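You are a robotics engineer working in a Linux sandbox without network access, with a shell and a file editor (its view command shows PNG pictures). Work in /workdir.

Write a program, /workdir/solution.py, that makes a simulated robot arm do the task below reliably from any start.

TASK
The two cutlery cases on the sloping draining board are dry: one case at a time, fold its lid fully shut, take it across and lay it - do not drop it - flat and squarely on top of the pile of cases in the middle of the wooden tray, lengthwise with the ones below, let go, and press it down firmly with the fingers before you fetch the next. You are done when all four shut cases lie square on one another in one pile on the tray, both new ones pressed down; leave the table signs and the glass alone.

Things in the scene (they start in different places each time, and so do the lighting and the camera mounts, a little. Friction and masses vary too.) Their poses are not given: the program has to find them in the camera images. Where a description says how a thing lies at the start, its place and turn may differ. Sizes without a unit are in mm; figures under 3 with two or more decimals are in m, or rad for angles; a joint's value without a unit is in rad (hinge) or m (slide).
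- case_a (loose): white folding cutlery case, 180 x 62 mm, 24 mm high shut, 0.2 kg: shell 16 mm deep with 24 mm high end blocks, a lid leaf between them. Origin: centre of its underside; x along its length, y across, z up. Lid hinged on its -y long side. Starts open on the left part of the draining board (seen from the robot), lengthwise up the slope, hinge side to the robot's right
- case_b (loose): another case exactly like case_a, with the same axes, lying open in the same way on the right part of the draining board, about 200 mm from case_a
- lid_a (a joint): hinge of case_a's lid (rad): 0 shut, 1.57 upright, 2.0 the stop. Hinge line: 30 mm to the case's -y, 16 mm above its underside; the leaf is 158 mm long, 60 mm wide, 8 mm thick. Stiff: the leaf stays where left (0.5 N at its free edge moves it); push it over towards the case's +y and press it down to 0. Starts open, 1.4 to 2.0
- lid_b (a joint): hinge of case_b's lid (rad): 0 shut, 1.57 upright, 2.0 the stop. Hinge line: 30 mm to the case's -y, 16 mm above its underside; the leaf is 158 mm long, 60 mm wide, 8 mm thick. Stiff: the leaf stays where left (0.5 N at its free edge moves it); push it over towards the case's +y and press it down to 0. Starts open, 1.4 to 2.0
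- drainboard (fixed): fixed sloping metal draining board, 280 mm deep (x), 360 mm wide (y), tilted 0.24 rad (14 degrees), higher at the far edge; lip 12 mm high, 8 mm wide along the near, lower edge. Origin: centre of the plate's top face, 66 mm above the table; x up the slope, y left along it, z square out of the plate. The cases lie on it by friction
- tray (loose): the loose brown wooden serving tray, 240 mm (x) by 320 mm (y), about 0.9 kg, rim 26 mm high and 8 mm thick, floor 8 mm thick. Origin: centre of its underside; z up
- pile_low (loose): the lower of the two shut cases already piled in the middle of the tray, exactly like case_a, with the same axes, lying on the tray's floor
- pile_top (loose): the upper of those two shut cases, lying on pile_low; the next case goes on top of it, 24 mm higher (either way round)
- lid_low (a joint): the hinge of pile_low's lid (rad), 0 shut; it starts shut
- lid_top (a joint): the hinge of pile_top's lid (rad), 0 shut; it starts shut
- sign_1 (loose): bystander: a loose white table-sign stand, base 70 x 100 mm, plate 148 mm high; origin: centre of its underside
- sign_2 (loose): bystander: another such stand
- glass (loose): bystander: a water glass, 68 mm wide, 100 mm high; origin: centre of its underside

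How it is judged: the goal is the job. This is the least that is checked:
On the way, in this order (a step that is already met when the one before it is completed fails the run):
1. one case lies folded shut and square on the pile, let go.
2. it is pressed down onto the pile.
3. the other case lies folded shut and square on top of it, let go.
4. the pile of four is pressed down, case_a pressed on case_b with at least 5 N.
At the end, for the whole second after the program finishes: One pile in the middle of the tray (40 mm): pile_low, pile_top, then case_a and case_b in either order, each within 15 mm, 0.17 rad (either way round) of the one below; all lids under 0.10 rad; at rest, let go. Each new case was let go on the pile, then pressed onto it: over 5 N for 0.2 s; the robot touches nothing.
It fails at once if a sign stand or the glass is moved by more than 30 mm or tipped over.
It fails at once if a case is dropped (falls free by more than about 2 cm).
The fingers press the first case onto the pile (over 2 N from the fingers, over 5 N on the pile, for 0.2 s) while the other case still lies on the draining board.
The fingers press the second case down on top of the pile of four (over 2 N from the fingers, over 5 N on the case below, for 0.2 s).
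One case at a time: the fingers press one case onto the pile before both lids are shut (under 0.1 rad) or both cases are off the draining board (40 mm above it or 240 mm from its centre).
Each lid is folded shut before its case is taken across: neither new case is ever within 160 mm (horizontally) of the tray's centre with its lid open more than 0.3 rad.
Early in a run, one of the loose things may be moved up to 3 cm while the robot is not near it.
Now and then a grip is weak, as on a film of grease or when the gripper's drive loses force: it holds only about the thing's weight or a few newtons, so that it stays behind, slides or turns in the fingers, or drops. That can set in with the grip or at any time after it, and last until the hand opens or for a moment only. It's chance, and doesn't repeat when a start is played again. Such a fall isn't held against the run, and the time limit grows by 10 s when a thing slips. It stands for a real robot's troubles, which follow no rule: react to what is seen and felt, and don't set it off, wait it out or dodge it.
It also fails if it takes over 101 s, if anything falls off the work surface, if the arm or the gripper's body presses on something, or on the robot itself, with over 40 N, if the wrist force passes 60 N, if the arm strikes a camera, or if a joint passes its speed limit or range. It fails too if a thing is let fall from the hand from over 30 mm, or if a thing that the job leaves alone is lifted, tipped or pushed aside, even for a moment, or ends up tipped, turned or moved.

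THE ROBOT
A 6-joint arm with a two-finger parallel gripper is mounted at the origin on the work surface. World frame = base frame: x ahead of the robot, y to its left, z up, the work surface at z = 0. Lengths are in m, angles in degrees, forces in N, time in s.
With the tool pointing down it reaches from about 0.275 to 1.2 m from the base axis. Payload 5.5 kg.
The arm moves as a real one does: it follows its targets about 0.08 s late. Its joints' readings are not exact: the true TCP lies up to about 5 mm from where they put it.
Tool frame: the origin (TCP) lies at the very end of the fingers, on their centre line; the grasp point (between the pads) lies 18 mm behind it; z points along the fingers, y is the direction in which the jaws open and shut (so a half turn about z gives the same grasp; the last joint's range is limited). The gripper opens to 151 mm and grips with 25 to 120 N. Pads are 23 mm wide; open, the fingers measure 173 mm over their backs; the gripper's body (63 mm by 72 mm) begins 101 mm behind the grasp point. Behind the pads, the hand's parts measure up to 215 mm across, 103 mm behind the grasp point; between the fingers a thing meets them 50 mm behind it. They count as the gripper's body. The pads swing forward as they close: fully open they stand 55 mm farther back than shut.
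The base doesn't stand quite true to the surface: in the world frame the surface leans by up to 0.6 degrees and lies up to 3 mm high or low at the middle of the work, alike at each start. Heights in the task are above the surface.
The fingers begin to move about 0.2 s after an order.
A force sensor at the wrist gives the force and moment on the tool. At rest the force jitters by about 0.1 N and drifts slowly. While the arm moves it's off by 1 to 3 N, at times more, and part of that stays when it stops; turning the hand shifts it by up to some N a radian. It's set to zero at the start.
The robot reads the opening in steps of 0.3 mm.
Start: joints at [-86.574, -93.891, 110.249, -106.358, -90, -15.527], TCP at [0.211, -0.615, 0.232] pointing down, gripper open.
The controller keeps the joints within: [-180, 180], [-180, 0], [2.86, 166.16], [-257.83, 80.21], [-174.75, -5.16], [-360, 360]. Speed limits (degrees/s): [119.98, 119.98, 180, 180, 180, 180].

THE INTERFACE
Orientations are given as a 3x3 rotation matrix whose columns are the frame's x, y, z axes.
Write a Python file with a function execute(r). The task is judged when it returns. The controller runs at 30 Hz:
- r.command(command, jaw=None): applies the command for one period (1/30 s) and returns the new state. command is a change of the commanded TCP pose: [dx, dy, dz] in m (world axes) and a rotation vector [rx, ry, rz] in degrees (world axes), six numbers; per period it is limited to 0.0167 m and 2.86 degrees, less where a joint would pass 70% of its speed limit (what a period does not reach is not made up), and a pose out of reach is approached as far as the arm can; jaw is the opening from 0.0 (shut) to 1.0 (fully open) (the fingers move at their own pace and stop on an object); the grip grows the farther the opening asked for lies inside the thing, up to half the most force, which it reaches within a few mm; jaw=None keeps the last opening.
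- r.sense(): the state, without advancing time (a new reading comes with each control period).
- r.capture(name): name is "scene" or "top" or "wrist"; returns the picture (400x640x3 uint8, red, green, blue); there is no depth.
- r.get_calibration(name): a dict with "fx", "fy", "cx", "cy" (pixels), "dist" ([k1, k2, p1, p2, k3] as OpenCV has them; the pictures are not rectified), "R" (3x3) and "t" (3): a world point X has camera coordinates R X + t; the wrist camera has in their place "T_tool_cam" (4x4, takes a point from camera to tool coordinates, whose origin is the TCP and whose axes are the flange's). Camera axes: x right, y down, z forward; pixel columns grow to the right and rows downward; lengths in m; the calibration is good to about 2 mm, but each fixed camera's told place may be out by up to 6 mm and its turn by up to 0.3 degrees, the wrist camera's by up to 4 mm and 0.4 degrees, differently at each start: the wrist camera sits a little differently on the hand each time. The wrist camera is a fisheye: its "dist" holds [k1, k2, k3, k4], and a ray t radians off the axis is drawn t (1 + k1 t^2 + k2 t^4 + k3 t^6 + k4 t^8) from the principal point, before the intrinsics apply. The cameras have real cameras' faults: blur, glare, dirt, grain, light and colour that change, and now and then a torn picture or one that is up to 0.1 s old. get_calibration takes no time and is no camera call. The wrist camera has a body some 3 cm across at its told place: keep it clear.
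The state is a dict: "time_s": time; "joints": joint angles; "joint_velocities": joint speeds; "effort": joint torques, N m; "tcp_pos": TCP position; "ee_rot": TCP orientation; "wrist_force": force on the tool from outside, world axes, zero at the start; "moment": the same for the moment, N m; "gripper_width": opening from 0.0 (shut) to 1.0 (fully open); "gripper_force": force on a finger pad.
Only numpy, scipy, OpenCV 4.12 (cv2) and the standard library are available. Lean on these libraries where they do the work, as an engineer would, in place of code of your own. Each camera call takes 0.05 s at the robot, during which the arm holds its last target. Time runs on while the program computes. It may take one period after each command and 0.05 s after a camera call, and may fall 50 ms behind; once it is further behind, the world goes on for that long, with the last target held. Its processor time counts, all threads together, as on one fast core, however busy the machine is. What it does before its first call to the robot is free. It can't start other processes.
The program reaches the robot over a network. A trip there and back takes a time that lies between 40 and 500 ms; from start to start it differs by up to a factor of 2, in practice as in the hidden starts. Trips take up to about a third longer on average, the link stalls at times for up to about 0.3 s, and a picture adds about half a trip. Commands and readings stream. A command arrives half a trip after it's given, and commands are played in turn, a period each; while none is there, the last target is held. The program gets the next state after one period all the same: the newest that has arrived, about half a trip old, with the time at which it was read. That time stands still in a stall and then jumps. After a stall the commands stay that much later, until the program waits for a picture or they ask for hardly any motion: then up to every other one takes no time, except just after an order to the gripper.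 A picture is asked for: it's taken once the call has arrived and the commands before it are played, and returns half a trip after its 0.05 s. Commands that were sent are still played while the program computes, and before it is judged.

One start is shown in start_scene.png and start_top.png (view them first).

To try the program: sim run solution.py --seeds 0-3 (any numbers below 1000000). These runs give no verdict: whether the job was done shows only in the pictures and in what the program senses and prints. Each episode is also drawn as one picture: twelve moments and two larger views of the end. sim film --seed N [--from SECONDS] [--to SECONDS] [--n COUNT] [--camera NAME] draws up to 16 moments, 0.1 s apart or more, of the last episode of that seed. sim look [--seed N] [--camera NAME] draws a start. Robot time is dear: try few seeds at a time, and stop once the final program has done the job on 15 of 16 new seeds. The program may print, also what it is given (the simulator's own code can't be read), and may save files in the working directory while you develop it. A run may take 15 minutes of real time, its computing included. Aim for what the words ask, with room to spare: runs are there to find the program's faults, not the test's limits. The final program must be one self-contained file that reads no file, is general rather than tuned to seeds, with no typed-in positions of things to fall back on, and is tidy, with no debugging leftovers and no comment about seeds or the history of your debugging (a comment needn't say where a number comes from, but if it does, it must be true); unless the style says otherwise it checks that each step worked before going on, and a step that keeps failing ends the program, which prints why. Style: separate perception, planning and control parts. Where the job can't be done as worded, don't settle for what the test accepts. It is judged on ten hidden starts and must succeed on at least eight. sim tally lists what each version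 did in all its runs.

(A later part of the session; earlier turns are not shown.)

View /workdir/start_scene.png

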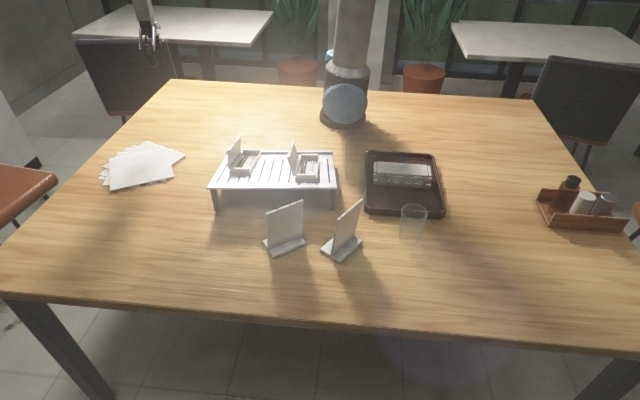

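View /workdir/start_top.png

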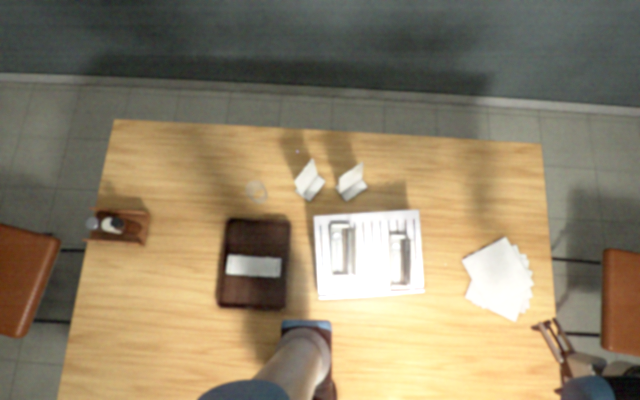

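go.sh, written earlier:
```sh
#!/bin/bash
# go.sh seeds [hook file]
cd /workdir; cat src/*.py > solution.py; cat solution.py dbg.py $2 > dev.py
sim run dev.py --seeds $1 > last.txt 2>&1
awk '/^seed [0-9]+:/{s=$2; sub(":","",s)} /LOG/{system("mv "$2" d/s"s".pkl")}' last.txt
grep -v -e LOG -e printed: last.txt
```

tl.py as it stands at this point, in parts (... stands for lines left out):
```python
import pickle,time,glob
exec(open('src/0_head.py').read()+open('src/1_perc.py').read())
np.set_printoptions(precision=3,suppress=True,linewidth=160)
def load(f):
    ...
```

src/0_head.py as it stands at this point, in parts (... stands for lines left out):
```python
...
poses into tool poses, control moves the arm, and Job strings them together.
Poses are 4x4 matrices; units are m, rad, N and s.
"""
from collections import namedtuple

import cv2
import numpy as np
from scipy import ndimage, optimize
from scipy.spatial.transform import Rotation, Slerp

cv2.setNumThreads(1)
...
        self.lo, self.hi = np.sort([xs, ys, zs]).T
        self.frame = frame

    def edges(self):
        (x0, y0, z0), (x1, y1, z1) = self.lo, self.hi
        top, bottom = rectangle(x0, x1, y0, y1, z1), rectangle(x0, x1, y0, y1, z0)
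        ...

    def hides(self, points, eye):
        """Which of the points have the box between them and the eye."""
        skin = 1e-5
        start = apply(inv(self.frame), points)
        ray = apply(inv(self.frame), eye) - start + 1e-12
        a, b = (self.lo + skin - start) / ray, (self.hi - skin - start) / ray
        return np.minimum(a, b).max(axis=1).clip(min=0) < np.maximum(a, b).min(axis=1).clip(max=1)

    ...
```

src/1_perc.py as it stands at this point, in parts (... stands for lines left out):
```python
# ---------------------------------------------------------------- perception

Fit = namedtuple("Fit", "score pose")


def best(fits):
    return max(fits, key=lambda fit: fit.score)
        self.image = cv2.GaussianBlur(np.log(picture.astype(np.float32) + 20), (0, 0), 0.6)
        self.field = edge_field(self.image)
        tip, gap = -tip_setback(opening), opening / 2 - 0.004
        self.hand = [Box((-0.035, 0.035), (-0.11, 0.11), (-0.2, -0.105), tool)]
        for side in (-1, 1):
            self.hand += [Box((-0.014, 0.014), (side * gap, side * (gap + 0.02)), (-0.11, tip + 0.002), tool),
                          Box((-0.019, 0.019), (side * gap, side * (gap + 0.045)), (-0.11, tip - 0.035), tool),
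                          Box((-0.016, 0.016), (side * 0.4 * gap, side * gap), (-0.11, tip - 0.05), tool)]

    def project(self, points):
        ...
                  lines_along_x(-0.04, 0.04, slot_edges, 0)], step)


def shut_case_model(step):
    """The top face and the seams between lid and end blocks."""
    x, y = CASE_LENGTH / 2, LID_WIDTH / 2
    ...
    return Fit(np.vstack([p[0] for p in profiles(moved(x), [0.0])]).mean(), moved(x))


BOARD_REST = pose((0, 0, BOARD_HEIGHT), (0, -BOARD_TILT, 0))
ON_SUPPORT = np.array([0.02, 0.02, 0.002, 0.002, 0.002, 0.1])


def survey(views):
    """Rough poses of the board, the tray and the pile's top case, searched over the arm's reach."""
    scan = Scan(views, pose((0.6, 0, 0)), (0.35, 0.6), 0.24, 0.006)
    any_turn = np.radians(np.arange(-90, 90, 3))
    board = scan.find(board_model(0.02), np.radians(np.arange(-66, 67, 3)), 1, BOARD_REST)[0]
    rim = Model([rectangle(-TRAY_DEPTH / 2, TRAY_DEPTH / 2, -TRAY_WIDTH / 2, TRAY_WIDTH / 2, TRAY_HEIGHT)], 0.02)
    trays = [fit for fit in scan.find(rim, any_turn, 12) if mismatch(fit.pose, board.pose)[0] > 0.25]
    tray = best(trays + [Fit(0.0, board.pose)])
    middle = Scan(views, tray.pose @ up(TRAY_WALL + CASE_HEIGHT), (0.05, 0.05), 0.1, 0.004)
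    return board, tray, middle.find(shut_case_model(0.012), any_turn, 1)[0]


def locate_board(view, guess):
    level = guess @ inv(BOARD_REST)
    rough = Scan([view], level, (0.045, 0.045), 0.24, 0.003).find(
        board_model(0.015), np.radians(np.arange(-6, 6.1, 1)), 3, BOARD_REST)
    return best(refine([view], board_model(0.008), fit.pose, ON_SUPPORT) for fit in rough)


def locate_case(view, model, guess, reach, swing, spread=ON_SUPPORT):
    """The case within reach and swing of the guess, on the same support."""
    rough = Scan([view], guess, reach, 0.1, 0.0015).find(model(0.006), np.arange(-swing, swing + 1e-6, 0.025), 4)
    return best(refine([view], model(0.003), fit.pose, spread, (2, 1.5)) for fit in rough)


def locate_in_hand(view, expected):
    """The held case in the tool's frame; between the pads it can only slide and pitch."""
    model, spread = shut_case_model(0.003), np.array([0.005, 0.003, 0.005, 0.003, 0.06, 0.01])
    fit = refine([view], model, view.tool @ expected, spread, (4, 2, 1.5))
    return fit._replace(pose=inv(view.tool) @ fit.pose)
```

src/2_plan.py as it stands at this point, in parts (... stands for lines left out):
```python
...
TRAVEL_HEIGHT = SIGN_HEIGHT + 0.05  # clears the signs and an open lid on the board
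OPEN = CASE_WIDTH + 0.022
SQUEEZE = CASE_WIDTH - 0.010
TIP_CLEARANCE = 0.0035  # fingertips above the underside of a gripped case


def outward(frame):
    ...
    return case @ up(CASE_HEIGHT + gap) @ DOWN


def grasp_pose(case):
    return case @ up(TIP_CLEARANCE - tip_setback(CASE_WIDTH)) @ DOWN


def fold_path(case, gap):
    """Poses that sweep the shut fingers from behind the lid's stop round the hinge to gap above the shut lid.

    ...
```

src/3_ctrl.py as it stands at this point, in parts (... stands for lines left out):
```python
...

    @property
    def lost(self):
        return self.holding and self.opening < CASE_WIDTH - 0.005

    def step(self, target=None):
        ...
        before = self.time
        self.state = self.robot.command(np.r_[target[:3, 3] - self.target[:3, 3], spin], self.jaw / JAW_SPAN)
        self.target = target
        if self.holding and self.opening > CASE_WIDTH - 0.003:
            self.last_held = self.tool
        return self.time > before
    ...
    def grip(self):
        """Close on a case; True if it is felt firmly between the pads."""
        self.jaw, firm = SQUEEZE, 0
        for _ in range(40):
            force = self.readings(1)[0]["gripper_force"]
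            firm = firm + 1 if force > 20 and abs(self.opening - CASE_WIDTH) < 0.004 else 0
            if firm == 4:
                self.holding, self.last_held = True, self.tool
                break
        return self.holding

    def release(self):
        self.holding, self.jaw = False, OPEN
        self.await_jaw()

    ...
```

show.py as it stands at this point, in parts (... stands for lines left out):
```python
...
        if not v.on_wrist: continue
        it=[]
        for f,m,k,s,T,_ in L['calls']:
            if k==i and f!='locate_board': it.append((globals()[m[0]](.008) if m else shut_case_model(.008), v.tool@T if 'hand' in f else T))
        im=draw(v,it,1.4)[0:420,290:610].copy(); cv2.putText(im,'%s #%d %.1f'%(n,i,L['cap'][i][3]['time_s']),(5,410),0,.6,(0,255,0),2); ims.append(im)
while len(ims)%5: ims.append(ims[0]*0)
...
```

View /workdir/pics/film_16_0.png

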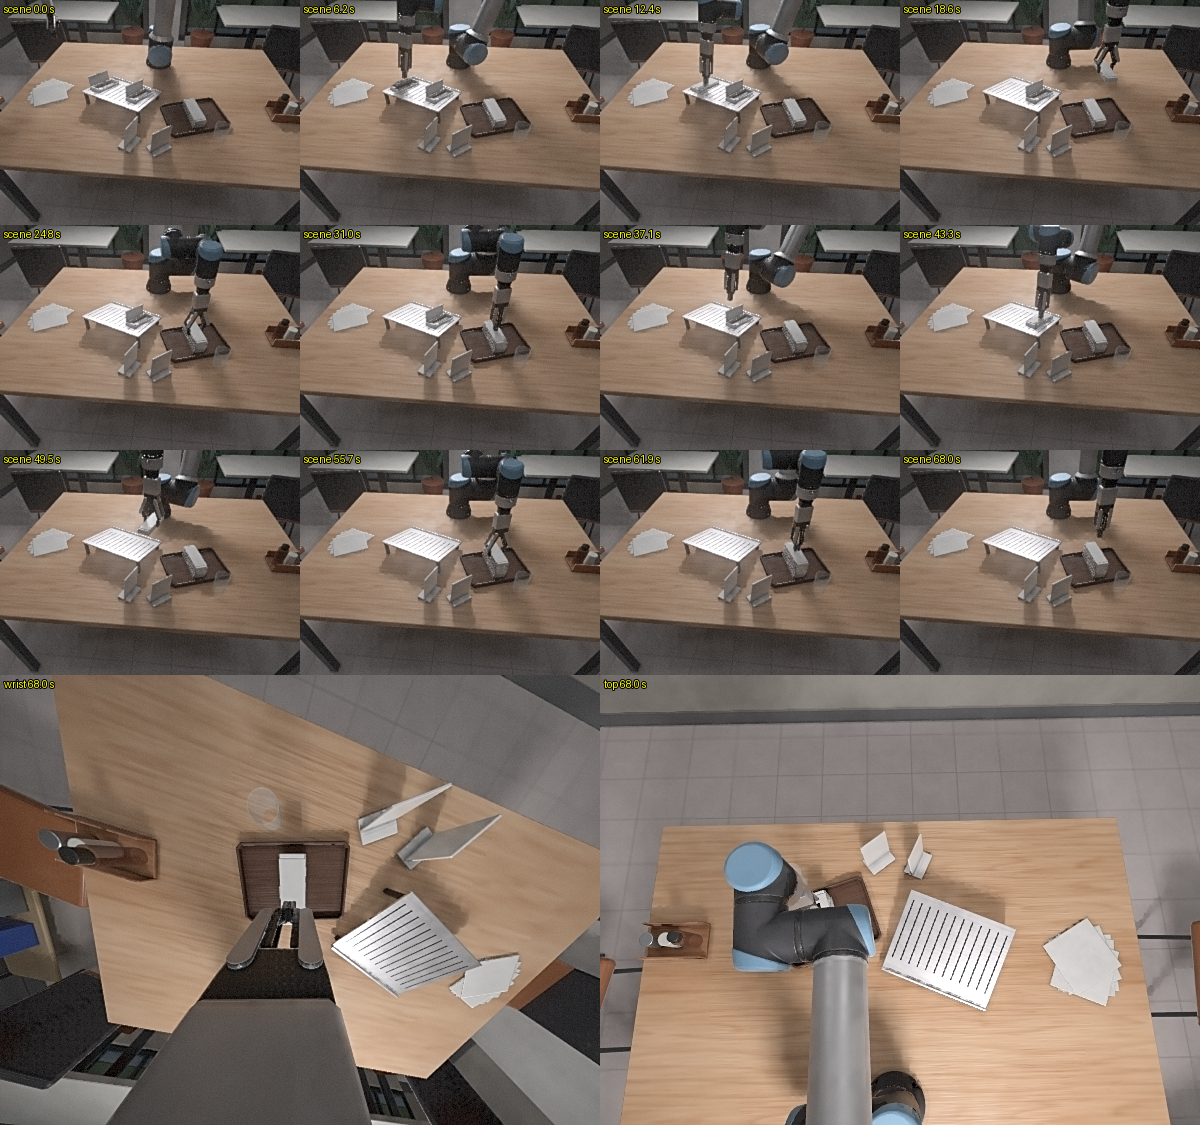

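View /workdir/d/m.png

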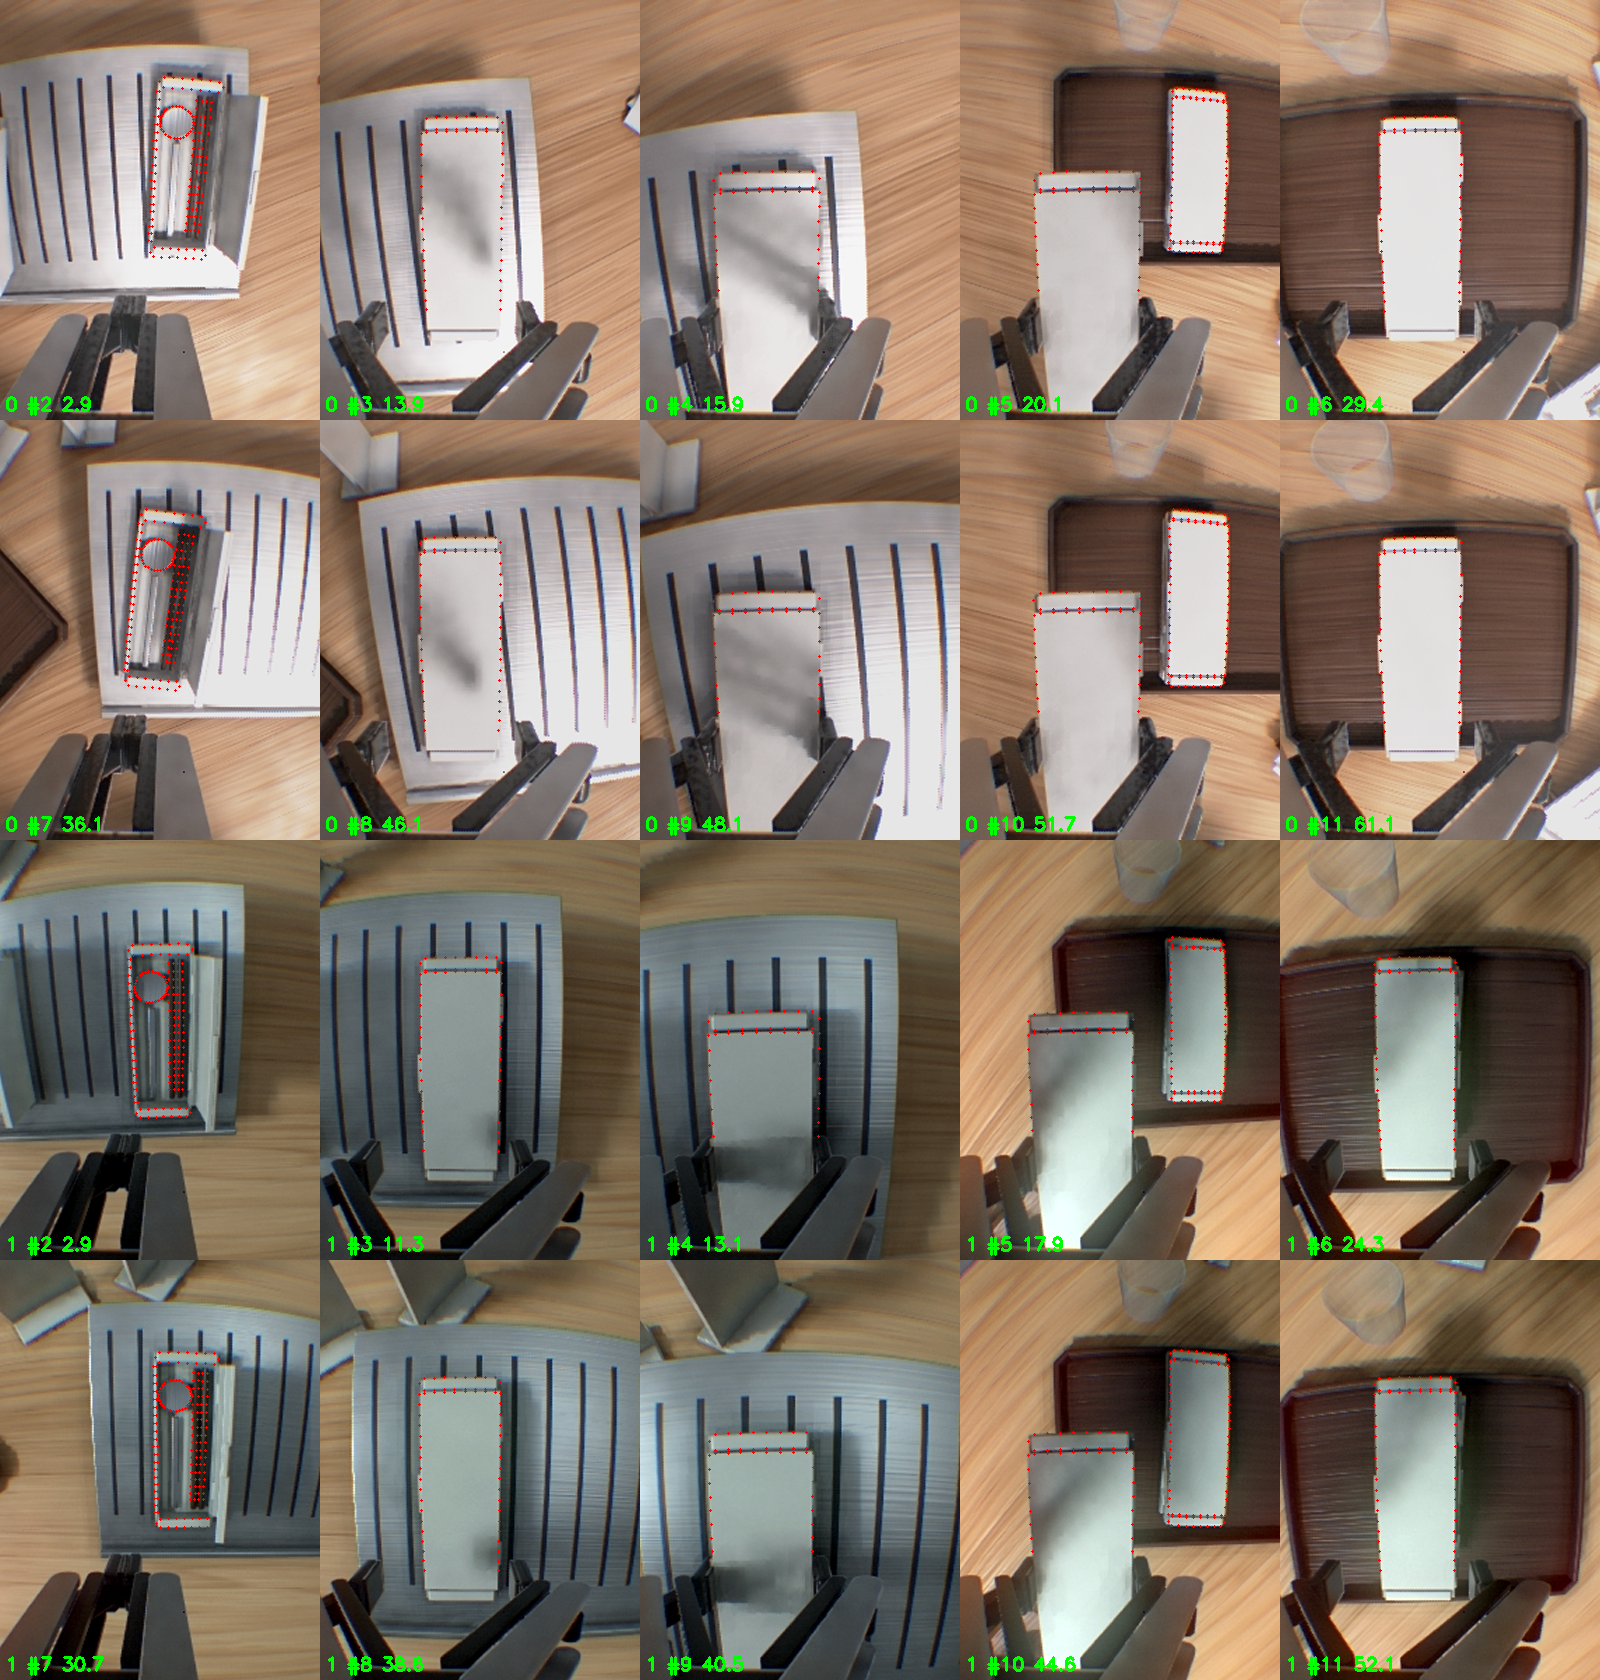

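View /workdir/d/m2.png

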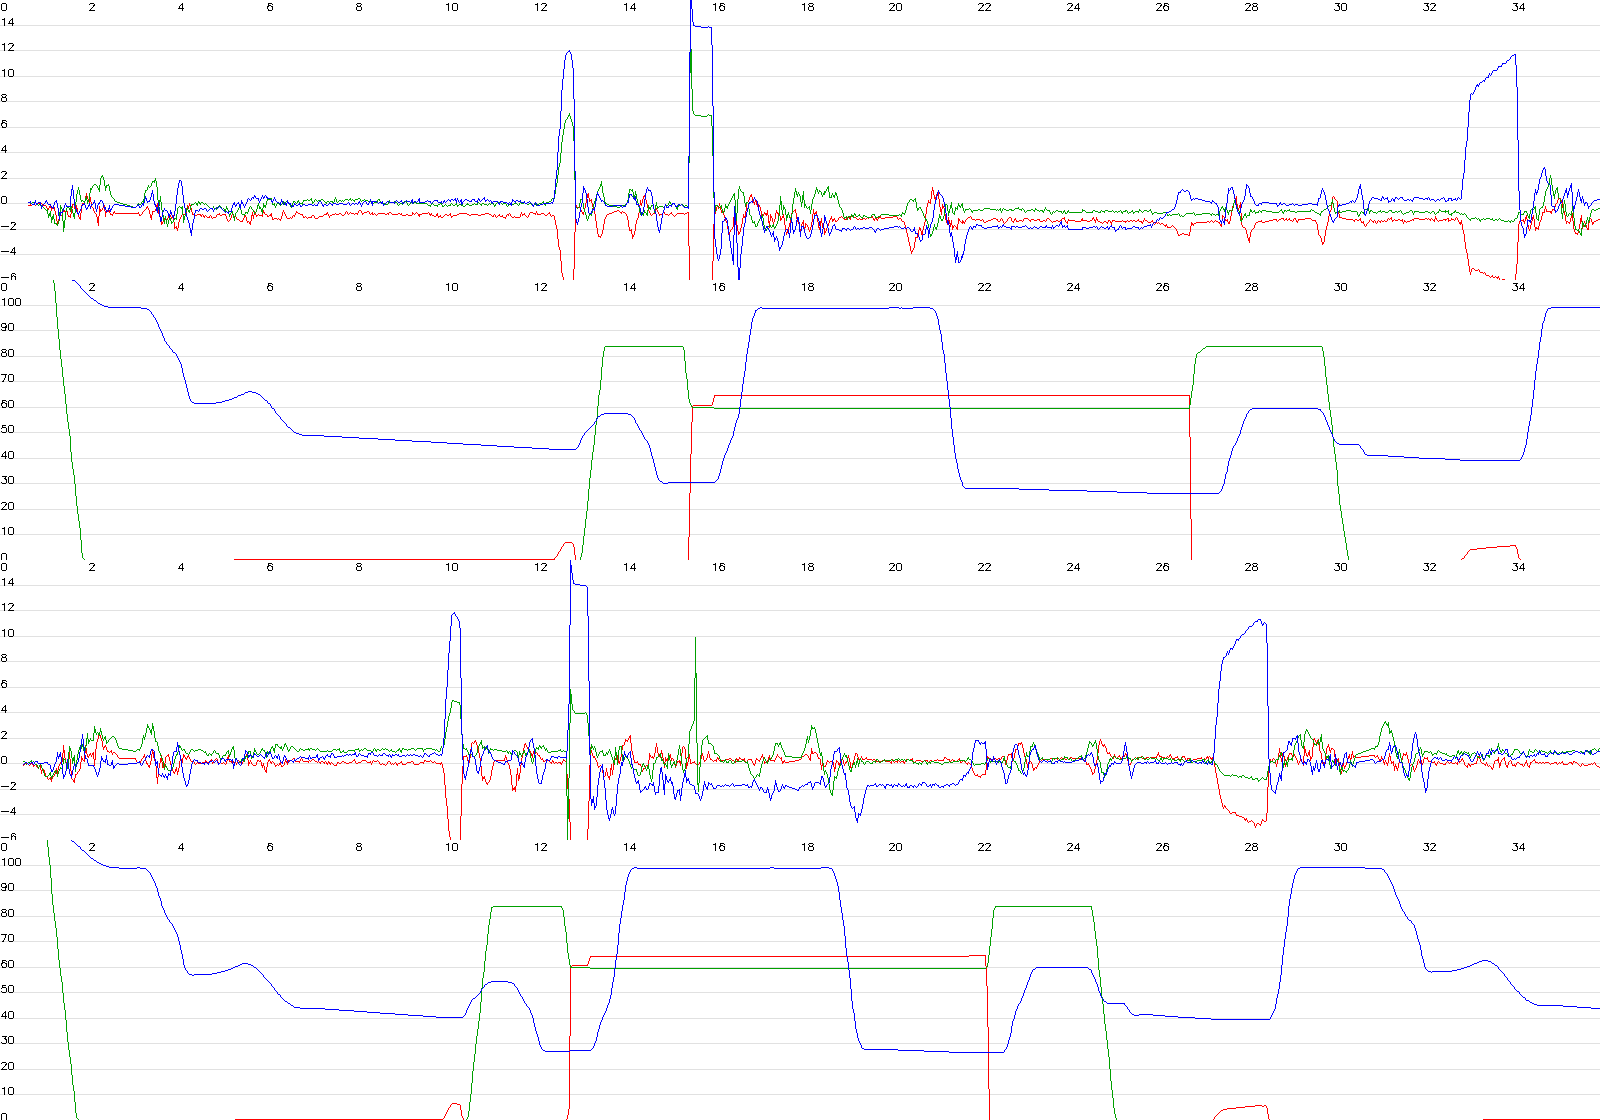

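```bash
cd /workdir; python3 - <<'E'
s=open('src/0_head.py').read()
s=s.replace("from scipy import ndimage, optimize","from scipy import optimize").replace("Rotation, Slerp","Rotation")
a=s.index("    def edges(self)"); b=s.index("    def hides")
s=s[:a]+s[b:]
s=s.replace("        skin = 1e-5\n","").replace("self.lo + skin","self.lo").replace("self.hi - skin","self.hi")
open('src/0_head.py','w').write(s)

s=open('src/1_perc.py').read()
s=s.replace("Box((-0.035, 0.035), (-0.11, 0.11), (-0.2, -0.105), tool)","Box((-0.1, 0.02), (-0.11, 0.11), (-0.22, -0.135), tool)").replace("side * 0.4 * gap","side * 0.65 * gap")
a=s.index("BOARD_REST =")
s=s[:a]+'''BOARD_REST = pose((0, 0, BOARD_HEIGHT), (0, -BOARD_TILT, 0))
ON_SUPPORT = np.array([0.02, 0.02, 0.002, 0.002, 0.002, 0.1])
IN_HAND = np.array([0.005, 0.003, 0.005, 0.003, 0.06, 0.01])
ANYHOW = np.array([0.02, 0.02, 0.02, 0.2, 0.2, 0.1])
ANY_TURN = np.radians(np.arange(-90, 90, 3))


def survey(views):
    """Rough fits of the board, the tray and the pile's top case, searched over the table before the robot."""
    scan = Scan(views, pose((0.6, 0, 0)), (0.35, 0.6), 0.24, 0.006)
    board = scan.find(board_model(0.02), np.radians(np.arange(-66, 67, 3)), 1, BOARD_REST)[0]
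    tray = best(fit if mismatch(fit.pose, board.pose)[0] > 0.25 else fit._replace(score=0.0)
                for fit in scan.find(tray_model(0.02), ANY_TURN, 12))
    middle = Scan(views, tray.pose @ up(TRAY_WALL + CASE_HEIGHT), (0.05, 0.05), 0.1, 0.004)
    return board, tray, middle.find(shut_case_model(0.012), ANY_TURN, 1)[0]


def locate_fixture(view, model, guess, rest=np.eye(4)):
    """The board or the tray near the guess; rest is its pose over its place on the table."""
    scan = Scan([view], guess @ inv(rest), (0.045, 0.045), 0.24, 0.003)
    rough = scan.find(model(0.015), np.radians(np.arange(-6, 7)), 3, rest)
    return best(refine([view], model(0.008), fit.pose, ON_SUPPORT) for fit in rough)


def locate_case(view, model, guess, reach):
    """The case within reach of the guess, on the same support."""
    rough = Scan([view], guess, (reach, reach), 0.1, 0.0015).find(model(0.006), np.linspace(-0.3, 0.3, 25), 4)
    return best(refine([view], model(0.003), fit.pose, ON_SUPPORT, (2, 1.5)) for fit in rough)


def locate_in_hand(view, expected):
    """The held case in the tool's frame; between the pads it can only slide and pitch."""
    def fit_from(start):
        return refine([view], shut_case_model(0.003), view.tool @ expected @ start, IN_HAND, (5, 3, 2, 1.5))

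    fit = fit_from(np.eye(4))
    if fit.score < 1.15:
        pivot = up(CASE_HEIGHT / 2)
        turned = best(fit_from(pivot @ pose((slide, 0, 0), (0, pitch, 0)) @ inv(pivot))
                      for pitch in np.linspace(-0.6, 0.6, 7) for slide in (-0.01, 0, 0.01))
        if turned.score > fit.score + 0.15:
            fit = turned
    return fit._replace(pose=inv(view.tool) @ fit.pose)


def clutter(views, case):
    """Mean edge strength on what should be a plain lid."""
    grid = apply(case, np.dstack(np.meshgrid(np.linspace(-0.07, 0.07, 30), np.linspace(-0.023, 0.023, 24), CASE_HEIGHT)))
    return np.mean([norm(cv2.remap(view.field, view.project(grid).astype(np.float32), None, cv2.INTER_LINEAR), axis=2)
                    for view in views])


def search_case(views, planes, others):
    """A shut case lying anyhow on or near one of the planes that is none of the other cases."""
    model = shut_case_model(0.005)

    def fit_from(start, ranges):
        fit = refine(views, model, start, ANYHOW, ranges)
        known = any(shift < 0.03 and height < CASE_HEIGHT / 2 for shift, height, _ in
                    (mismatch(other, fit.pose) for other in others))
        return Fit(-1.0 if known or fit.pose[2, 3] < -0.015 else fit.score - clutter(views, fit.pose), fit.pose)

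    rough = [fit for plane in planes for view in views
             for fit in Scan([view], plane, (0.18, 0.18), 0.1, 0.004).find(shut_case_model(0.015), ANY_TURN, 4)]
    rough.sort(key=lambda fit: clutter(views, fit.pose) - fit.score)
    starts = []
    for fit in rough:
        if sum(mismatch(start, fit.pose)[0] < 0.03 for start in starts) < 4:
            starts.append(fit.pose)
    fits = sorted((fit_from(start, (10, 6, 3, 2)) for start in starts[:16]), key=lambda fit: -fit.score)
    top = up(CASE_HEIGHT)
    nudges = [pose((sign * x, 0, 0), (sign * roll, sign * pitch, 0)) for sign in (-1, 1)
              for x, roll, pitch in ((0.01, 0, 0), (0, 0.5, 0), (0, 0, 0.3))]
    return best(fits + [fit_from(fit.pose @ top @ nudge @ inv(top), (6, 4, 2, 1.5))
                        for fit in fits[:2] for nudge in nudges])


'''
s=s.replace('''def shut_case_model''','''def tray_model(step):
    x, y = TRAY_DEPTH / 2, TRAY_WIDTH / 2
    return Model([rectangle(-x, x, -y, y, TRAY_HEIGHT)], step)


def shut_case_model''')
open('src/1_perc.py','w').write(s)

s=open('src/2_plan.py').read()
s=s.replace("TIP_CLEARANCE = 0.0035  # fingertips above the underside of a gripped case\n","\nGrasp = namedtuple(\"Grasp\", \"pose opening\")\n")
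a=s.index("def grasp_pose"); b=s.index("def fold_path")
s=s[:a]+'''def grasp_at(case, along=0.0, tips=0.004, opening=OPEN):
    """A grasp across the case, with the fingertips ending this far above its underside."""
    return Grasp(case @ pose((along, 0, tips - tip_setback(CASE_WIDTH))) @ DOWN, opening)


def obstacles(board, tray, pile, open_cases):
    """Boxes round everything known that the hand must not meet."""
    (bx, by), (tx, ty), (cx, cy) = np.array([(BOARD_DEPTH, BOARD_WIDTH), (TRAY_DEPTH, TRAY_WIDTH),
                                             (CASE_LENGTH, CASE_WIDTH)]) / 2
    boxes = [Box((-2, 2), (-2, 2), (-1, 0), tray),
             Box((-bx, bx), (-by, by), (-0.1, 0), board),
             Box((-bx, LIP_WIDTH - bx), (-by, by), (0, LIP_HEIGHT), board),
             Box((-tx, tx), (-ty, ty), (0, TRAY_WALL), tray),
             Box((-cx, cx), (-cy, cy), (-0.1, CASE_HEIGHT), pile)]
    for side in (-1, 1):
        boxes += [Box((side * tx, side * (tx - TRAY_WALL)), (-ty, ty), (0, TRAY_HEIGHT), tray),
                  Box((-tx, tx), (side * ty, side * (ty - TRAY_WALL)), (0, TRAY_HEIGHT), tray)]
    for case in open_cases:
        boxes += [Box((-cx, cx), (-cy, cy), (0, CASE_HEIGHT), case),
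                  Box((-LID_LENGTH / 2, LID_LENGTH / 2), (-0.062, -0.02), (0, SHELL_HEIGHT + LID_WIDTH), case)]
    return boxes


def clearance(grasp, boxes):
    """The least distance of fingers and links from the boxes on the way down to the grasp."""
    gap, tip = grasp.opening / 2, -tip_setback(CASE_WIDTH)
    outline = [(CASE_WIDTH / 2, tip), (gap + FINGER_THICKNESS, -tip_setback(grasp.opening)),
               (gap + 0.028, tip - 0.045), (gap + 0.035, tip - 0.07)]
    points = [(x, side * y, z - lift) for y, z in outline for side in (-1, 1)
              for x in np.linspace(-0.5, 0.5, 5) * FINGER_WIDTH for lift in np.arange(0, 0.06, 0.006)]
    return min(box.distance(apply(grasp.pose, points)).min() for box in boxes)


def choose_grasp(case, boxes):
    """The grasp with room for the fingers that is nearest the case's middle, or None."""
    options = []
    for along, tips, opening in product(np.linspace(-0.075, 0.075, 11), (0.006, 0.01), (OPEN, OPEN - 0.01)):
        grasp = grasp_at(case, along, tips, opening)
        room = clearance(grasp, boxes)
        if room > 0.002:
            options.append((min(room, 0.005) - 0.02 * abs(along) - 0.1 * tips + 0.02 * opening, grasp))
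    return max(options, key=lambda option: option[0])[1] if options else None


'''+s[b:]
open('src/2_plan.py','w').write(s)
s=open('src/0_head.py').read().replace("import namedtuple\n","import namedtuple\nfrom itertools import product\n"); open('src/0_head.py','w').write(s)

s=open('src/3_ctrl.py').read()
s=s.replace("self.opening < CASE_WIDTH - 0.005","self.opening < SQUEEZE + 0.004").replace("if self.holding and self.opening > CASE_WIDTH - 0.003:","if self.holding and not self.lost:")
s=s.replace("abs(self.opening - CASE_WIDTH) < 0.004","abs(self.opening - CASE_WIDTH) < 0.005").replace("for _ in range(40):","for _ in range(30):")
s=s.replace('''    def release(self):
        self.holding, self.jaw = False, OPEN''','''    def release(self, opening=OPEN):
        self.holding, self.jaw = False, opening''')
open('src/3_ctrl.py','w').write(s)
E
cat > src/4_job.py <<'E'
# ----------------------------------------------------------------------- job

SEEN = 0.6  # least edge score of a fit that is believed


class Job:
    def __init__(self, robot):
        self.arm = Arm(robot)
        self.board = self.tray = None
        self.pile = None  # the pile's top case
        self.pile_height = None  # of its upper face, once that has been touched
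        self.height_bias = 0.0  # height by touch less height by the wrist camera
        self.waiting = []  # open cases on the board, the next one first

    def run(self):
        self.survey()
        while self.waiting:
            case = self.stack(self.fold_shut(self.waiting.pop(0)))
            self.press(case)
        print("done: both cases are shut, laid square on the pile and pressed down")

    def look(self, what, locate, view=None):
        """Locate a thing in a wrist picture, with new pictures from a little aside if that fails."""
        for aside in (0.0, 0.012, -0.024, None):
            fit = locate(view or self.arm.capture())
            if fit.score > SEEN:
                return fit.pose
            if aside is not None:
                self.arm.move(self.arm.target @ pose((-abs(aside), aside, -abs(aside))))
            view = None
        raise Failure("cannot see " + what)

    def survey(self):
        """Find the furniture with the fixed cameras, then the board and its cases with the wrist camera."""
        arm = self.arm
        for _ in range(4):
            fits = survey([arm.capture("scene"), arm.capture("top")])
            if min(fit.score for fit in fits) > 0.35:
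                break
        else:
            raise Failure("cannot find the draining board, the tray and the pile")
        board, self.tray, self.pile = fits[0].pose, fits[1].pose, outward(fits[2].pose)
        places = [pose((0, side * CASE_SPACING / 2, 0)) for side in (-1, 1)]
        arm.jaw = 0.0
        arm.move(aloft(arm.target), overview_pose(board @ places[0]))
        self.board = self.look("the draining board", lambda view: locate_fixture(view, board_model, board, BOARD_REST))
        self.waiting = [self.board @ place for place in places]

    def inspect(self, case):
        """Rise from a case, with the jaws open, and take a close-up of it."""
        self.arm.jaw = OPEN
        self.arm.move(self.arm.target @ up(-0.03), close_up_pose(case))
        self.arm.await_jaw()
        return self.arm.capture()

    def fold_shut(self, guess):
        """Push the lid over and press it home; returns the shut case's pose."""
        arm = self.arm
        for _ in range(3):
            arm.jaw = 0.0
            arm.move(aloft(arm.target), overview_pose(guess))
            guess = self.look("the open case", lambda view: locate_case(view, open_case_model, guess, 0.06))
            path = fold_path(guess, 0.007)
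            arm.await_jaw()
            arm.move(path[0] @ up(-0.04), path[0])
            arm.follow(Stroke(path, 2.0))
            if not arm.push(-guess[:3, 2], depth=0.017, force=8, dwell=0.1, lead=0.0008):
                continue
            touched = guess @ up((inv(guess) @ arm.tool)[2, 3] - CASE_HEIGHT)
            view = self.inspect(touched)
            if locate_case(view, open_case_model, touched, 0.03).score > locate_case(view, shut_case_model, touched, 0.03).score:
                continue
            case = self.look("the shut case", lambda view: locate_case(view, shut_case_model, touched, 0.025), view)
            bias = mismatch(case, touched)[1]
            self.height_bias = np.clip(bias, -0.004, 0.004)
            return case @ up(bias)
        raise Failure("the lid does not shut")

    def stack(self, case):
        """Lay the case square on the pile, fetching it again if it slips; returns its pose there."""
        grasp = grasp_at(case)
        for _ in range(5):
            try:
                laid = self.lay(self.pick(case, grasp))
                case = self.look("the laid case", lambda view: locate_case(view, shut_case_model, laid, 0.03),
                                 self.inspect(laid))
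                case = case @ up(mismatch(case, laid)[1])
            except Slipped:
                print("the case slipped at %.1f s; looking for it" % self.arm.time)
                case = self.find_again(case)
            if self.is_square(case):
                return case
            grasp = choose_grasp(case, obstacles(self.board, self.tray, self.pile, self.waiting))
            if grasp is None:
                raise Failure("the case lies where the fingers have no room to take it")
        raise Failure("the case does not come to lie square on the pile")

    def is_square(self, case):
        shift, height, angle = mismatch(self.pile, case)
        return shift < 0.007 and angle < 0.07 and abs(height - CASE_HEIGHT) < 0.01 and tilt_of(case) < 0.08

    def pick(self, case, grasp):
        """Take the case and carry it to beside the pile; returns its pose in the tool's frame."""
        arm = self.arm
        arm.release(grasp.opening)
        arm.move(grasp.pose @ up(-0.04), grasp.pose)
        if not arm.grip():
            raise Slipped
        held = inv(grasp.pose) @ case
        arm.move(grasp.pose @ up(-0.03), aloft(levelled(case) @ inv(held)), overview_pose(self.pile, aside=0.1))
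        return held

    def lay(self, held):
        """Lower the held case until the pile bears it and let go; returns where it was left."""
        arm = self.arm
        for _ in range(2):
            view, guess = arm.capture(), self.pile
            self.pile = self.look("the pile", lambda view: locate_case(view, shut_case_model, guess, 0.05), view)
            if mismatch(guess, self.pile)[0] < 0.015:
                break
            arm.move(overview_pose(self.pile, aside=0.1))
        held, doubt = correct_hold(held, locate_in_hand(view, held), self.height_bias)
        place = levelled(self.pile) @ up(CASE_HEIGHT + self.height_bias)
        if self.pile_height is None:
            doubt += 0.002
        else:
            place[2, 3] = self.pile_height
        hover = up(doubt) @ place @ inv(held)
        arm.move(aloft(hover), hover)
        if not arm.push(-place[:3, 2], depth=2 * doubt + 0.006, force=2.5, dwell=0.06, lead=0.0004):
            raise Failure("the pile is not felt under the case")
        arm.release()
        return levelled(arm.tool @ held)

    def find_again(self, former):
        """Find a case that slipped: where it lay before, or else wherever it has fallen."""
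        arm = self.arm
        arm.release()
        spot = outward(levelled(arm.last_held))
        spot[:3, 3] = (*(arm.last_held[:2, 3] + arm.tool[:2, 3]) / 2, 0)
        arm.move(arm.target @ up(-0.03), aloft(arm.target @ up(-0.03)), overview_pose(spot, 0.12, 0.06))
        for back in (0.12, 0.2, 0.04):
            views = []
            for aside in (0.06, -0.04):
                arm.move(overview_pose(spot, back, aside))
                views.append(arm.capture())
            on_board = self.board @ pose(apply(inv(self.board), spot[:3, 3]) * (1, 1, 0))
            planes = [spot @ up(0.005), spot @ up(0.03), spot @ up(self.pile[2, 3] + CASE_HEIGHT), on_board]
            fit = search_case(views, planes, [self.pile, *self.waiting])
            if fit.score > SEEN:
                break
        else:
            raise Failure("cannot find the case that slipped")
        case = outward(fit.pose)
        if tilt_of(case) > 0.7:
            raise Failure("the case that slipped lies too steeply to be taken")
        tray = locate_fixture(views[0], tray_model, self.tray)
        if tray.score > SEEN:
            self.tray = tray.pose
        arm.move(aloft(close_up_pose(case)), close_up_pose(case) @ up(-0.04))
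        case = refine([*views, arm.capture()], shut_case_model(0.003), case, ANYHOW).pose
        return up(self.height_bias) @ case

    def press(self, case):
        """Press the case onto the pile with the shut fingers and check that it stayed square."""
        arm = self.arm
        arm.jaw = 0.0
        arm.move(top_pose(case, 0.012))
        arm.await_jaw()
        for _ in range(2):
            arm.move(top_pose(case, 0.003))
            if arm.push(-case[:3, 2], depth=0.012, force=16, dwell=0.6, lead=0.0008):
                break
        else:
            raise Failure("the case cannot be pressed down")
        self.pile_height = arm.tool[2, 3]
        case = self.look("the pressed case", lambda view: locate_case(view, shut_case_model, case, 0.03),
                         self.inspect(case))
        if not self.is_square(case):
            raise Failure("the case has shifted under the press")
        self.pile = outward(case)


def execute(r):
    try:
        Job(r).run()
    except Failure as failure:
        print("stopped:", failure)
E
python3 - <<'E'
s=open('/workdir/src/2_plan.py').read()
s=s.replace('''def fold_path''','''def correct_hold(held, seen, height_bias):
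    """The case's pose in the hand, given its fit in the picture, and the doubt about its lowest point.

    Taking the sideways place from the same camera that sees the pile cancels
    the error of its mount. Height and pitch are seen less well than they are
    known from the grasp, so they are taken over only if the case has clearly moved.
    """
    if seen.score < SEEN:
        return held, 0.012
    change = inv(held) @ up(-height_bias) @ seen.pose
    x, y, z = change[:3, 3]
    if tilt_of(change) > 0.06 or z < -0.003:
        return held @ change, 0.008
    return held @ pose((x, y, 0)), 0.003 - min(z, 0.0)


def fold_path''')
open('/workdir/src/2_plan.py','w').write(s)
s=open('/workdir/src/4_job.py').read().replace("SEEN = 0.6  # least edge score of a fit that is believed\n\n\n","");open('/workdir/src/4_job.py','w').write(s)
s=open('/workdir/src/1_perc.py').read().replace('"score pose")\n','"score pose")\nSEEN = 0.6  # least edge score of a fit that is believed\n');open('/workdir/src/1_perc.py','w').write(s)
E
sed -i "s/locate_board/locate_fixture/" dbg.py show.py
cat >> dbg.py <<'E'
_sq=Job.is_square
def _s(s,c): print('  square?',six(inv(s.pile)@c),'bias %.1f'%(s.height_bias*1e3)); return _sq(s,c)
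Job.is_square=_s
_ch=correct_hold
def correct_hold(h,s,b): o=_ch(h,s,b); print('  hold',six(inv(h)@up(-b)@s.pose),'doubt %.1f'%(o[1]*1e3)); return o
_sv=survey
def survey(v): o=_sv(v); print('  survey',[(round(float(f.score),2),six(f.pose)[[0,1,5]].tolist()) for f in o]); return o
E
./go.sh 2-5 | sed 's/_case_model//; s/locate_//'
```

```text
seed 2: ran (57.19 s, 0.93 s of it while the program computed)
  peaks (forces smoothed over 0.04 s; joint_speed as a share of its limit): {'wrist_N': 26.18, 'joint_speed': 0.41}
      survey [(0.71, [480.0, -258.0, -20.9]), (0.87, [402.0, 162.0, 51.0]), (0.67, [392.7, 169.6, 45.0])]
      2.3 fixture board_model 1.19 [ 466.9 -263.3   61.8   -2.4  -13.6  -21.1]
      3.2 case open 1.21 [ 422.7 -351.8   58.8   -2.6  -13.6  -19.4]
      7.0 push () True took 2.6 went 8.4 peak 19.6 end 19.6
      10.6 case open 0.31 [ 424.  -350.4   55.    -2.6  -13.6  -19.5]
      10.6 case shut 1.16 [ 423.3 -351.6   57.2   -2.6  -13.6  -19.5]
      10.6 case shut 1.16 [ 423.3 -351.6   57.2   -2.6  -13.6  -19.5]
      17.3 case shut 0.98 [393.4 167.2  29.3  -0.   -0.   45. ]
      17.3 in_hand 1.34 [  -0.2    0.9   -3.  -180.    -0.1   -1.9]
      hold [-0.2 -0.9  1.   0.   1.2 -0.1] doubt 3.0
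      19.2 push () True took 2.7 went 4.0 peak 4.3 end 4.3
      24.1 case shut 1.32 [393.5 167.3  54.3   0.   -0.   45. ]
      square? [ 0.2  0.  25.1  0.  -0.  -0.1] bias 0.2
      25.7 push () True took 1.9 went 3.5 peak 14.5 end 14.5
      28.5 case shut 1.30 [393.7 167.4  54.3   0.   -0.   44.8]
      square? [ 0.3 -0.1 25.1  0.  -0.  -0.2] bias 0.2
      31.2 case open 1.05 [ 487.4 -164.3   59.    -1.8  -13.7  -25.7]
      35.1 push () True took 3.2 went 9.8 peak 20.9 end 20.9
      39.2 case open 0.41 [ 489.3 -163.2   54.5   -1.8  -13.7  -25.9]
      39.2 case shut 1.04 [ 488.  -164.    56.7   -1.8  -13.7  -25.8]
      39.2 case shut 1.04 [ 488.  -164.    56.7   -1.8  -13.7  -25.8]
      45.3 case shut 1.09 [394.1 166.9  53.1   0.   -0.   44.9]
      45.3 in_hand 1.31 [  -0.3    1.    -4.7 -180.    -0.2   -2.1]
      hold [-0.3 -1.   1.9  0.   1.3 -0.1] doubt 3.0
      47.2 push () True took 1.8 went 2.4 peak 2.3 end 2.3
      51.2 case shut 1.28 [394.2 167.1  78.3   0.   -0.   44.8]
      square? [ 0.2  0.1 25.2  0.   0.  -0.2] bias -0.4
      52.7 push () True took 1.9 went 3.5 peak 13.4 end 13.4
      55.6 case shut 1.28 [394.2 167.1  78.3   0.   -0.   44.7]
      square? [ 0.2  0.1 25.2  0.  -0.  -0.3] bias -0.4
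    done: both cases are shut, laid square on the pile and pressed down
seed 3: ran (60.56 s, 0.93 s of it while the program computed)
  peaks (forces smoothed over 0.04 s; joint_speed as a share of its limit): {'wrist_N': 23.33, 'joint_speed': 0.57}
      survey [(0.75, [456.0, -186.0, -3.0]), (0.81, [480.0, 222.0, 27.0]), (0.67, [474.6, 232.7, 21.0])]
      2.8 fixture board_model 1.28 [ 449.8 -182.1   64.2   -0.3  -13.8   -2.5]
      3.7 case open 1.16 [ 436.4 -282.5   60.7   -1.   -13.7    3.6]
      7.8 push () True took 3.4 went 9.3 peak 15.1 end 15.1
      12.2 case open 0.37 [ 437.8 -300.3   58.9   -0.6  -13.8    0.5]
      12.2 case shut 1.13 [ 436.9 -282.4   59.3   -1.   -13.7    3.8]
      12.2 case shut 1.13 [ 436.9 -282.4   59.3   -1.   -13.7    3.8]
      18.5 case shut 1.13 [458.8 228.1  31.6  -0.   -0.   20.2]
      19.4 case shut 1.10 [458.9 228.   31.2  -0.    0.   20.3]
      19.4 in_hand 1.32 [  -0.1    0.    -5.  -180.    -0.2   -1.5]
      hold [-0.1 -0.   1.9  0.   0.9 -0.1] doubt 3.0
      21.4 push () True took 3.6 went 4.6 peak 4.5 end 4.5
      27.3 case shut 1.22 [458.2 227.9  55.8   0.   -0.   20.3]
      square? [-0.7  0.2 23.5  0.  -0.   0. ] bias -0.8
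      29.0 push () True took 2.1 went 3.4 peak 14.8 end 14.7
      32.1 case shut 1.22 [458.7 228.1  56.2   0.   -0.   20.4]
      square? [-0.1  0.2 25.   0.  -0.   0.1] bias -0.8
      34.2 case open 1.19 [460.7 -96.9  64.3  -0.3 -13.8  -2.2]
      38.2 push () True took 3.0 went 8.1 peak 14.8 end 14.8
      42.2 case open 0.52 [ 460.1 -121.    62.2   -0.3  -13.8   -2.2]
      42.2 case shut 1.06 [461.  -96.7  63.6  -0.4 -13.8  -1.6]
      42.2 case shut 1.06 [461.  -96.7  63.6  -0.4 -13.8  -1.6]
      47.7 case shut 1.19 [459.9 228.2  55.1   0.   -0.   20.6]
      47.7 in_hand 1.31 [  -0.1    0.    -6.2 -180.    -1.    -1.7]
      hold [-0.1 -0.   3.5  0.   1.1 -0.6] doubt 3.0
      49.6 push () True took 2.1 went 2.4 peak 3.1 end 3.1
      54.1 case shut 1.20 [460.  228.5  79.8   0.   -0.   19.7]
      square? [ 0.2  0.3 23.5  0.   0.  -0.9] bias -0.4
      55.7 push () True took 2.1 went 3.3 peak 13.9 end 13.9
      58.9 case shut 1.20 [460.3 228.6  80.2   0.   -0.   19.9]
      square? [ 0.5  0.3 25.1  0.   0.  -0.7] bias -0.4
    done: both cases are shut, laid square on the pile and pressed down
seed 4: ran (56.73 s, 1.04 s of it while the program computed)
  peaks (forces smoothed over 0.04 s; joint_speed as a share of its limit): {'wrist_N': 19.42, 'joint_speed': 0.49}
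      survey [(0.75, [468.0, -336.0, 6.0]), (0.88, [576.0, 222.0, 69.0]), (0.67, [564.5, 247.8, 69.0])]
      3.3 fixture board_model 0.83 [ 483.2 -333.6   62.9    0.7  -13.7    5.7]
      4.5 case open 1.09 [ 466.7 -431.5   56.1    0.9  -13.7    4.1]
      8.3 push () True took 1.9 went 5.3 peak 15.5 end 15.5
      11.2 case open 0.45 [ 457.5 -456.2   54.7    1.1  -13.7    3. ]
      11.2 case shut 1.08 [ 468.  -431.6   56.2    1.   -13.7    3.8]
      11.2 case shut 1.08 [ 468.  -431.6   56.2    1.   -13.7    3.8]
      17.5 case shut 0.94 [566.2 235.5  28.9  -0.   -0.   69.1]
      17.5 in_hand 1.30 [   0.1   -0.1   -0.3 -180.    -0.1   -1.4]
      hold [ 0.1  0.1 -0.3  0.   0.9 -0.1] doubt 3.3
      19.4 push () True took 3.3 went 5.0 peak 4.0 end 4.0
      25.0 case shut 1.22 [565.7 235.6  52.4   0.   -0.   68.8]
      square? [-0.1  0.5 25.8  0.  -0.  -0.2] bias 1.8
      26.5 push () True took 1.9 went 3.3 peak 12.2 end 12.0
      29.4 case shut 1.28 [565.8 235.6  52.5   0.   -0.   68.8]
      square? [ 0.   0.4 23.6  0.  -0.  -0.3] bias 1.8
      32.1 case open 1.18 [ 471.8 -237.    61.8    0.8  -13.7    5.4]
      36.2 push () True took 1.8 went 4.6 peak 12.9 end 12.9
      38.9 case open 0.44 [ 471.8 -235.1   62.6    0.8  -13.7    5.6]
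      38.9 case shut 1.17 [ 473.1 -237.    62.8    0.8  -13.7    4.9]
      38.9 case shut 1.17 [ 473.1 -237.    62.8    0.8  -13.7    4.9]
      44.5 case shut 1.11 [565.6 235.9  50.1   0.   -0.   69. ]
      44.5 in_hand 1.26 [   0.3   -0.    -1.3 -180.     0.1   -1.3]
      hold [0.3 0.  0.8 0.  0.8 0.1] doubt 3.0
      46.4 push () True took 1.9 went 2.5 peak 4.0 end 4.0
      50.5 case shut 1.12 [564.9 234.8  79.8  -0.    0.   69.2]
      square? [-1.2  0.2 28.5 -0.   0.1  0.2] bias 1.8
      52.1 push () True took 2.0 went 3.2 peak 11.9 end 11.9
      55.1 case shut 1.14 [565.1 235.   79.5  -0.    0.   69.2]
      square? [-1.   0.1 29.4  0.   0.1  0.2] bias 1.8
    done: both cases are shut, laid square on the pile and pressed down
seed 5: ran (58.21 s, 0.95 s of it while the program computed)
  peaks (forces smoothed over 0.04 s; joint_speed as a share of its limit): {'wrist_N': 22.03, 'joint_speed': 0.55}
      survey [(0.66, [540.0, -246.0, -14.9]), (0.9, [336.0, 348.0, 33.0]), (0.66, [340.5, 355.7, 21.0])]
      2.4 fixture board_model 1.12 [ 538.5 -244.7   62.3   -2.4  -13.6  -16.3]
      3.3 case open 1.05 [ 506.9 -329.9   58.    -3.1  -13.4  -10.8]
      7.2 push () True took 2.1 went 6.0 peak 17.3 end 17.3
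      10.2 case open 0.53 [ 502.  -348.5   58.3   -2.5  -13.6  -15.8]
      10.2 case shut 1.16 [ 507.3 -329.3   58.    -3.1  -13.4  -10.8]
      10.2 case shut 1.16 [ 507.3 -329.3   58.    -3.1  -13.4  -10.8]
      17.6 case shut 0.88 [341.6 349.4  30.8  -0.   -0.   20.6]
      17.6 in_hand 1.32 [  -0.3    1.3   -1.7 -180.    -0.2   -2.5]
      hold [-0.3 -1.3  0.4  0.   1.6 -0.1] doubt 3.0
      19.5 push () True took 3.4 went 4.9 peak 3.1 end 3.1
      25.2 case shut 1.31 [342.  349.7  54.3   0.   -0.   20.5]
      square? [ 0.5  0.1 25.   0.  -0.  -0.1] bias 1.0
      26.8 push () True took 2.1 went 3.8 peak 14.0 end 14.0
      29.8 case shut 1.29 [342.3 349.9  54.5   0.   -0.   20.5]
      square? [ 0.9  0.2 23.7  0.  -0.  -0.1] bias 1.0
      32.5 case open 1.11 [ 541.1 -132.9   53.7   -2.1  -13.6  -19.1]
      36.3 push () True took 2.2 went 5.6 peak 16.2 end 16.2
      39.5 case open 0.54 [ 532.2 -154.9   53.8   -2.1  -13.6  -19.2]
      39.5 case shut 1.20 [ 541.1 -132.5   54.5   -2.1  -13.6  -19.3]
      39.5 case shut 1.20 [ 541.1 -132.5   54.5   -2.1  -13.6  -19.3]
      45.7 case shut 0.98 [343.6 350.2  53.5   0.   -0.   21.5]
      45.7 in_hand 1.26 [  -0.5    1.3   -3.2 -180.    -0.4   -2.7]
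      hold [-0.5 -1.3  1.4  0.   1.7 -0.2] doubt 3.0
      47.6 push () True took 1.8 went 2.2 peak 3.5 end 3.5
      51.7 case shut 1.22 [344.  350.3  78.8   0.   -0.   21.5]
      square? [ 0.5 -0.  25.9  0.   0.  -0.1] bias 0.5
      53.2 push () True took 2.4 went 3.5 peak 13.0 end 12.8
      56.6 case shut 1.22 [344.4 350.5  78.6   0.   -0.   21.5]
      square? [ 0.9  0.  25.1  0.  -0.  -0. ] bias 0.5
    done: both cases are shut, laid square on the pile and pressed down
seed 2 drawn, picture: /workdir/pics/film_20_2.png
seed 3 drawn, picture: /workdir/pics/film_20_3.png
seed 4 drawn, picture: /workdir/pics/film_20_4.png
seed 5 drawn, picture: /workdir/pics/film_20_5.png
4 run
```

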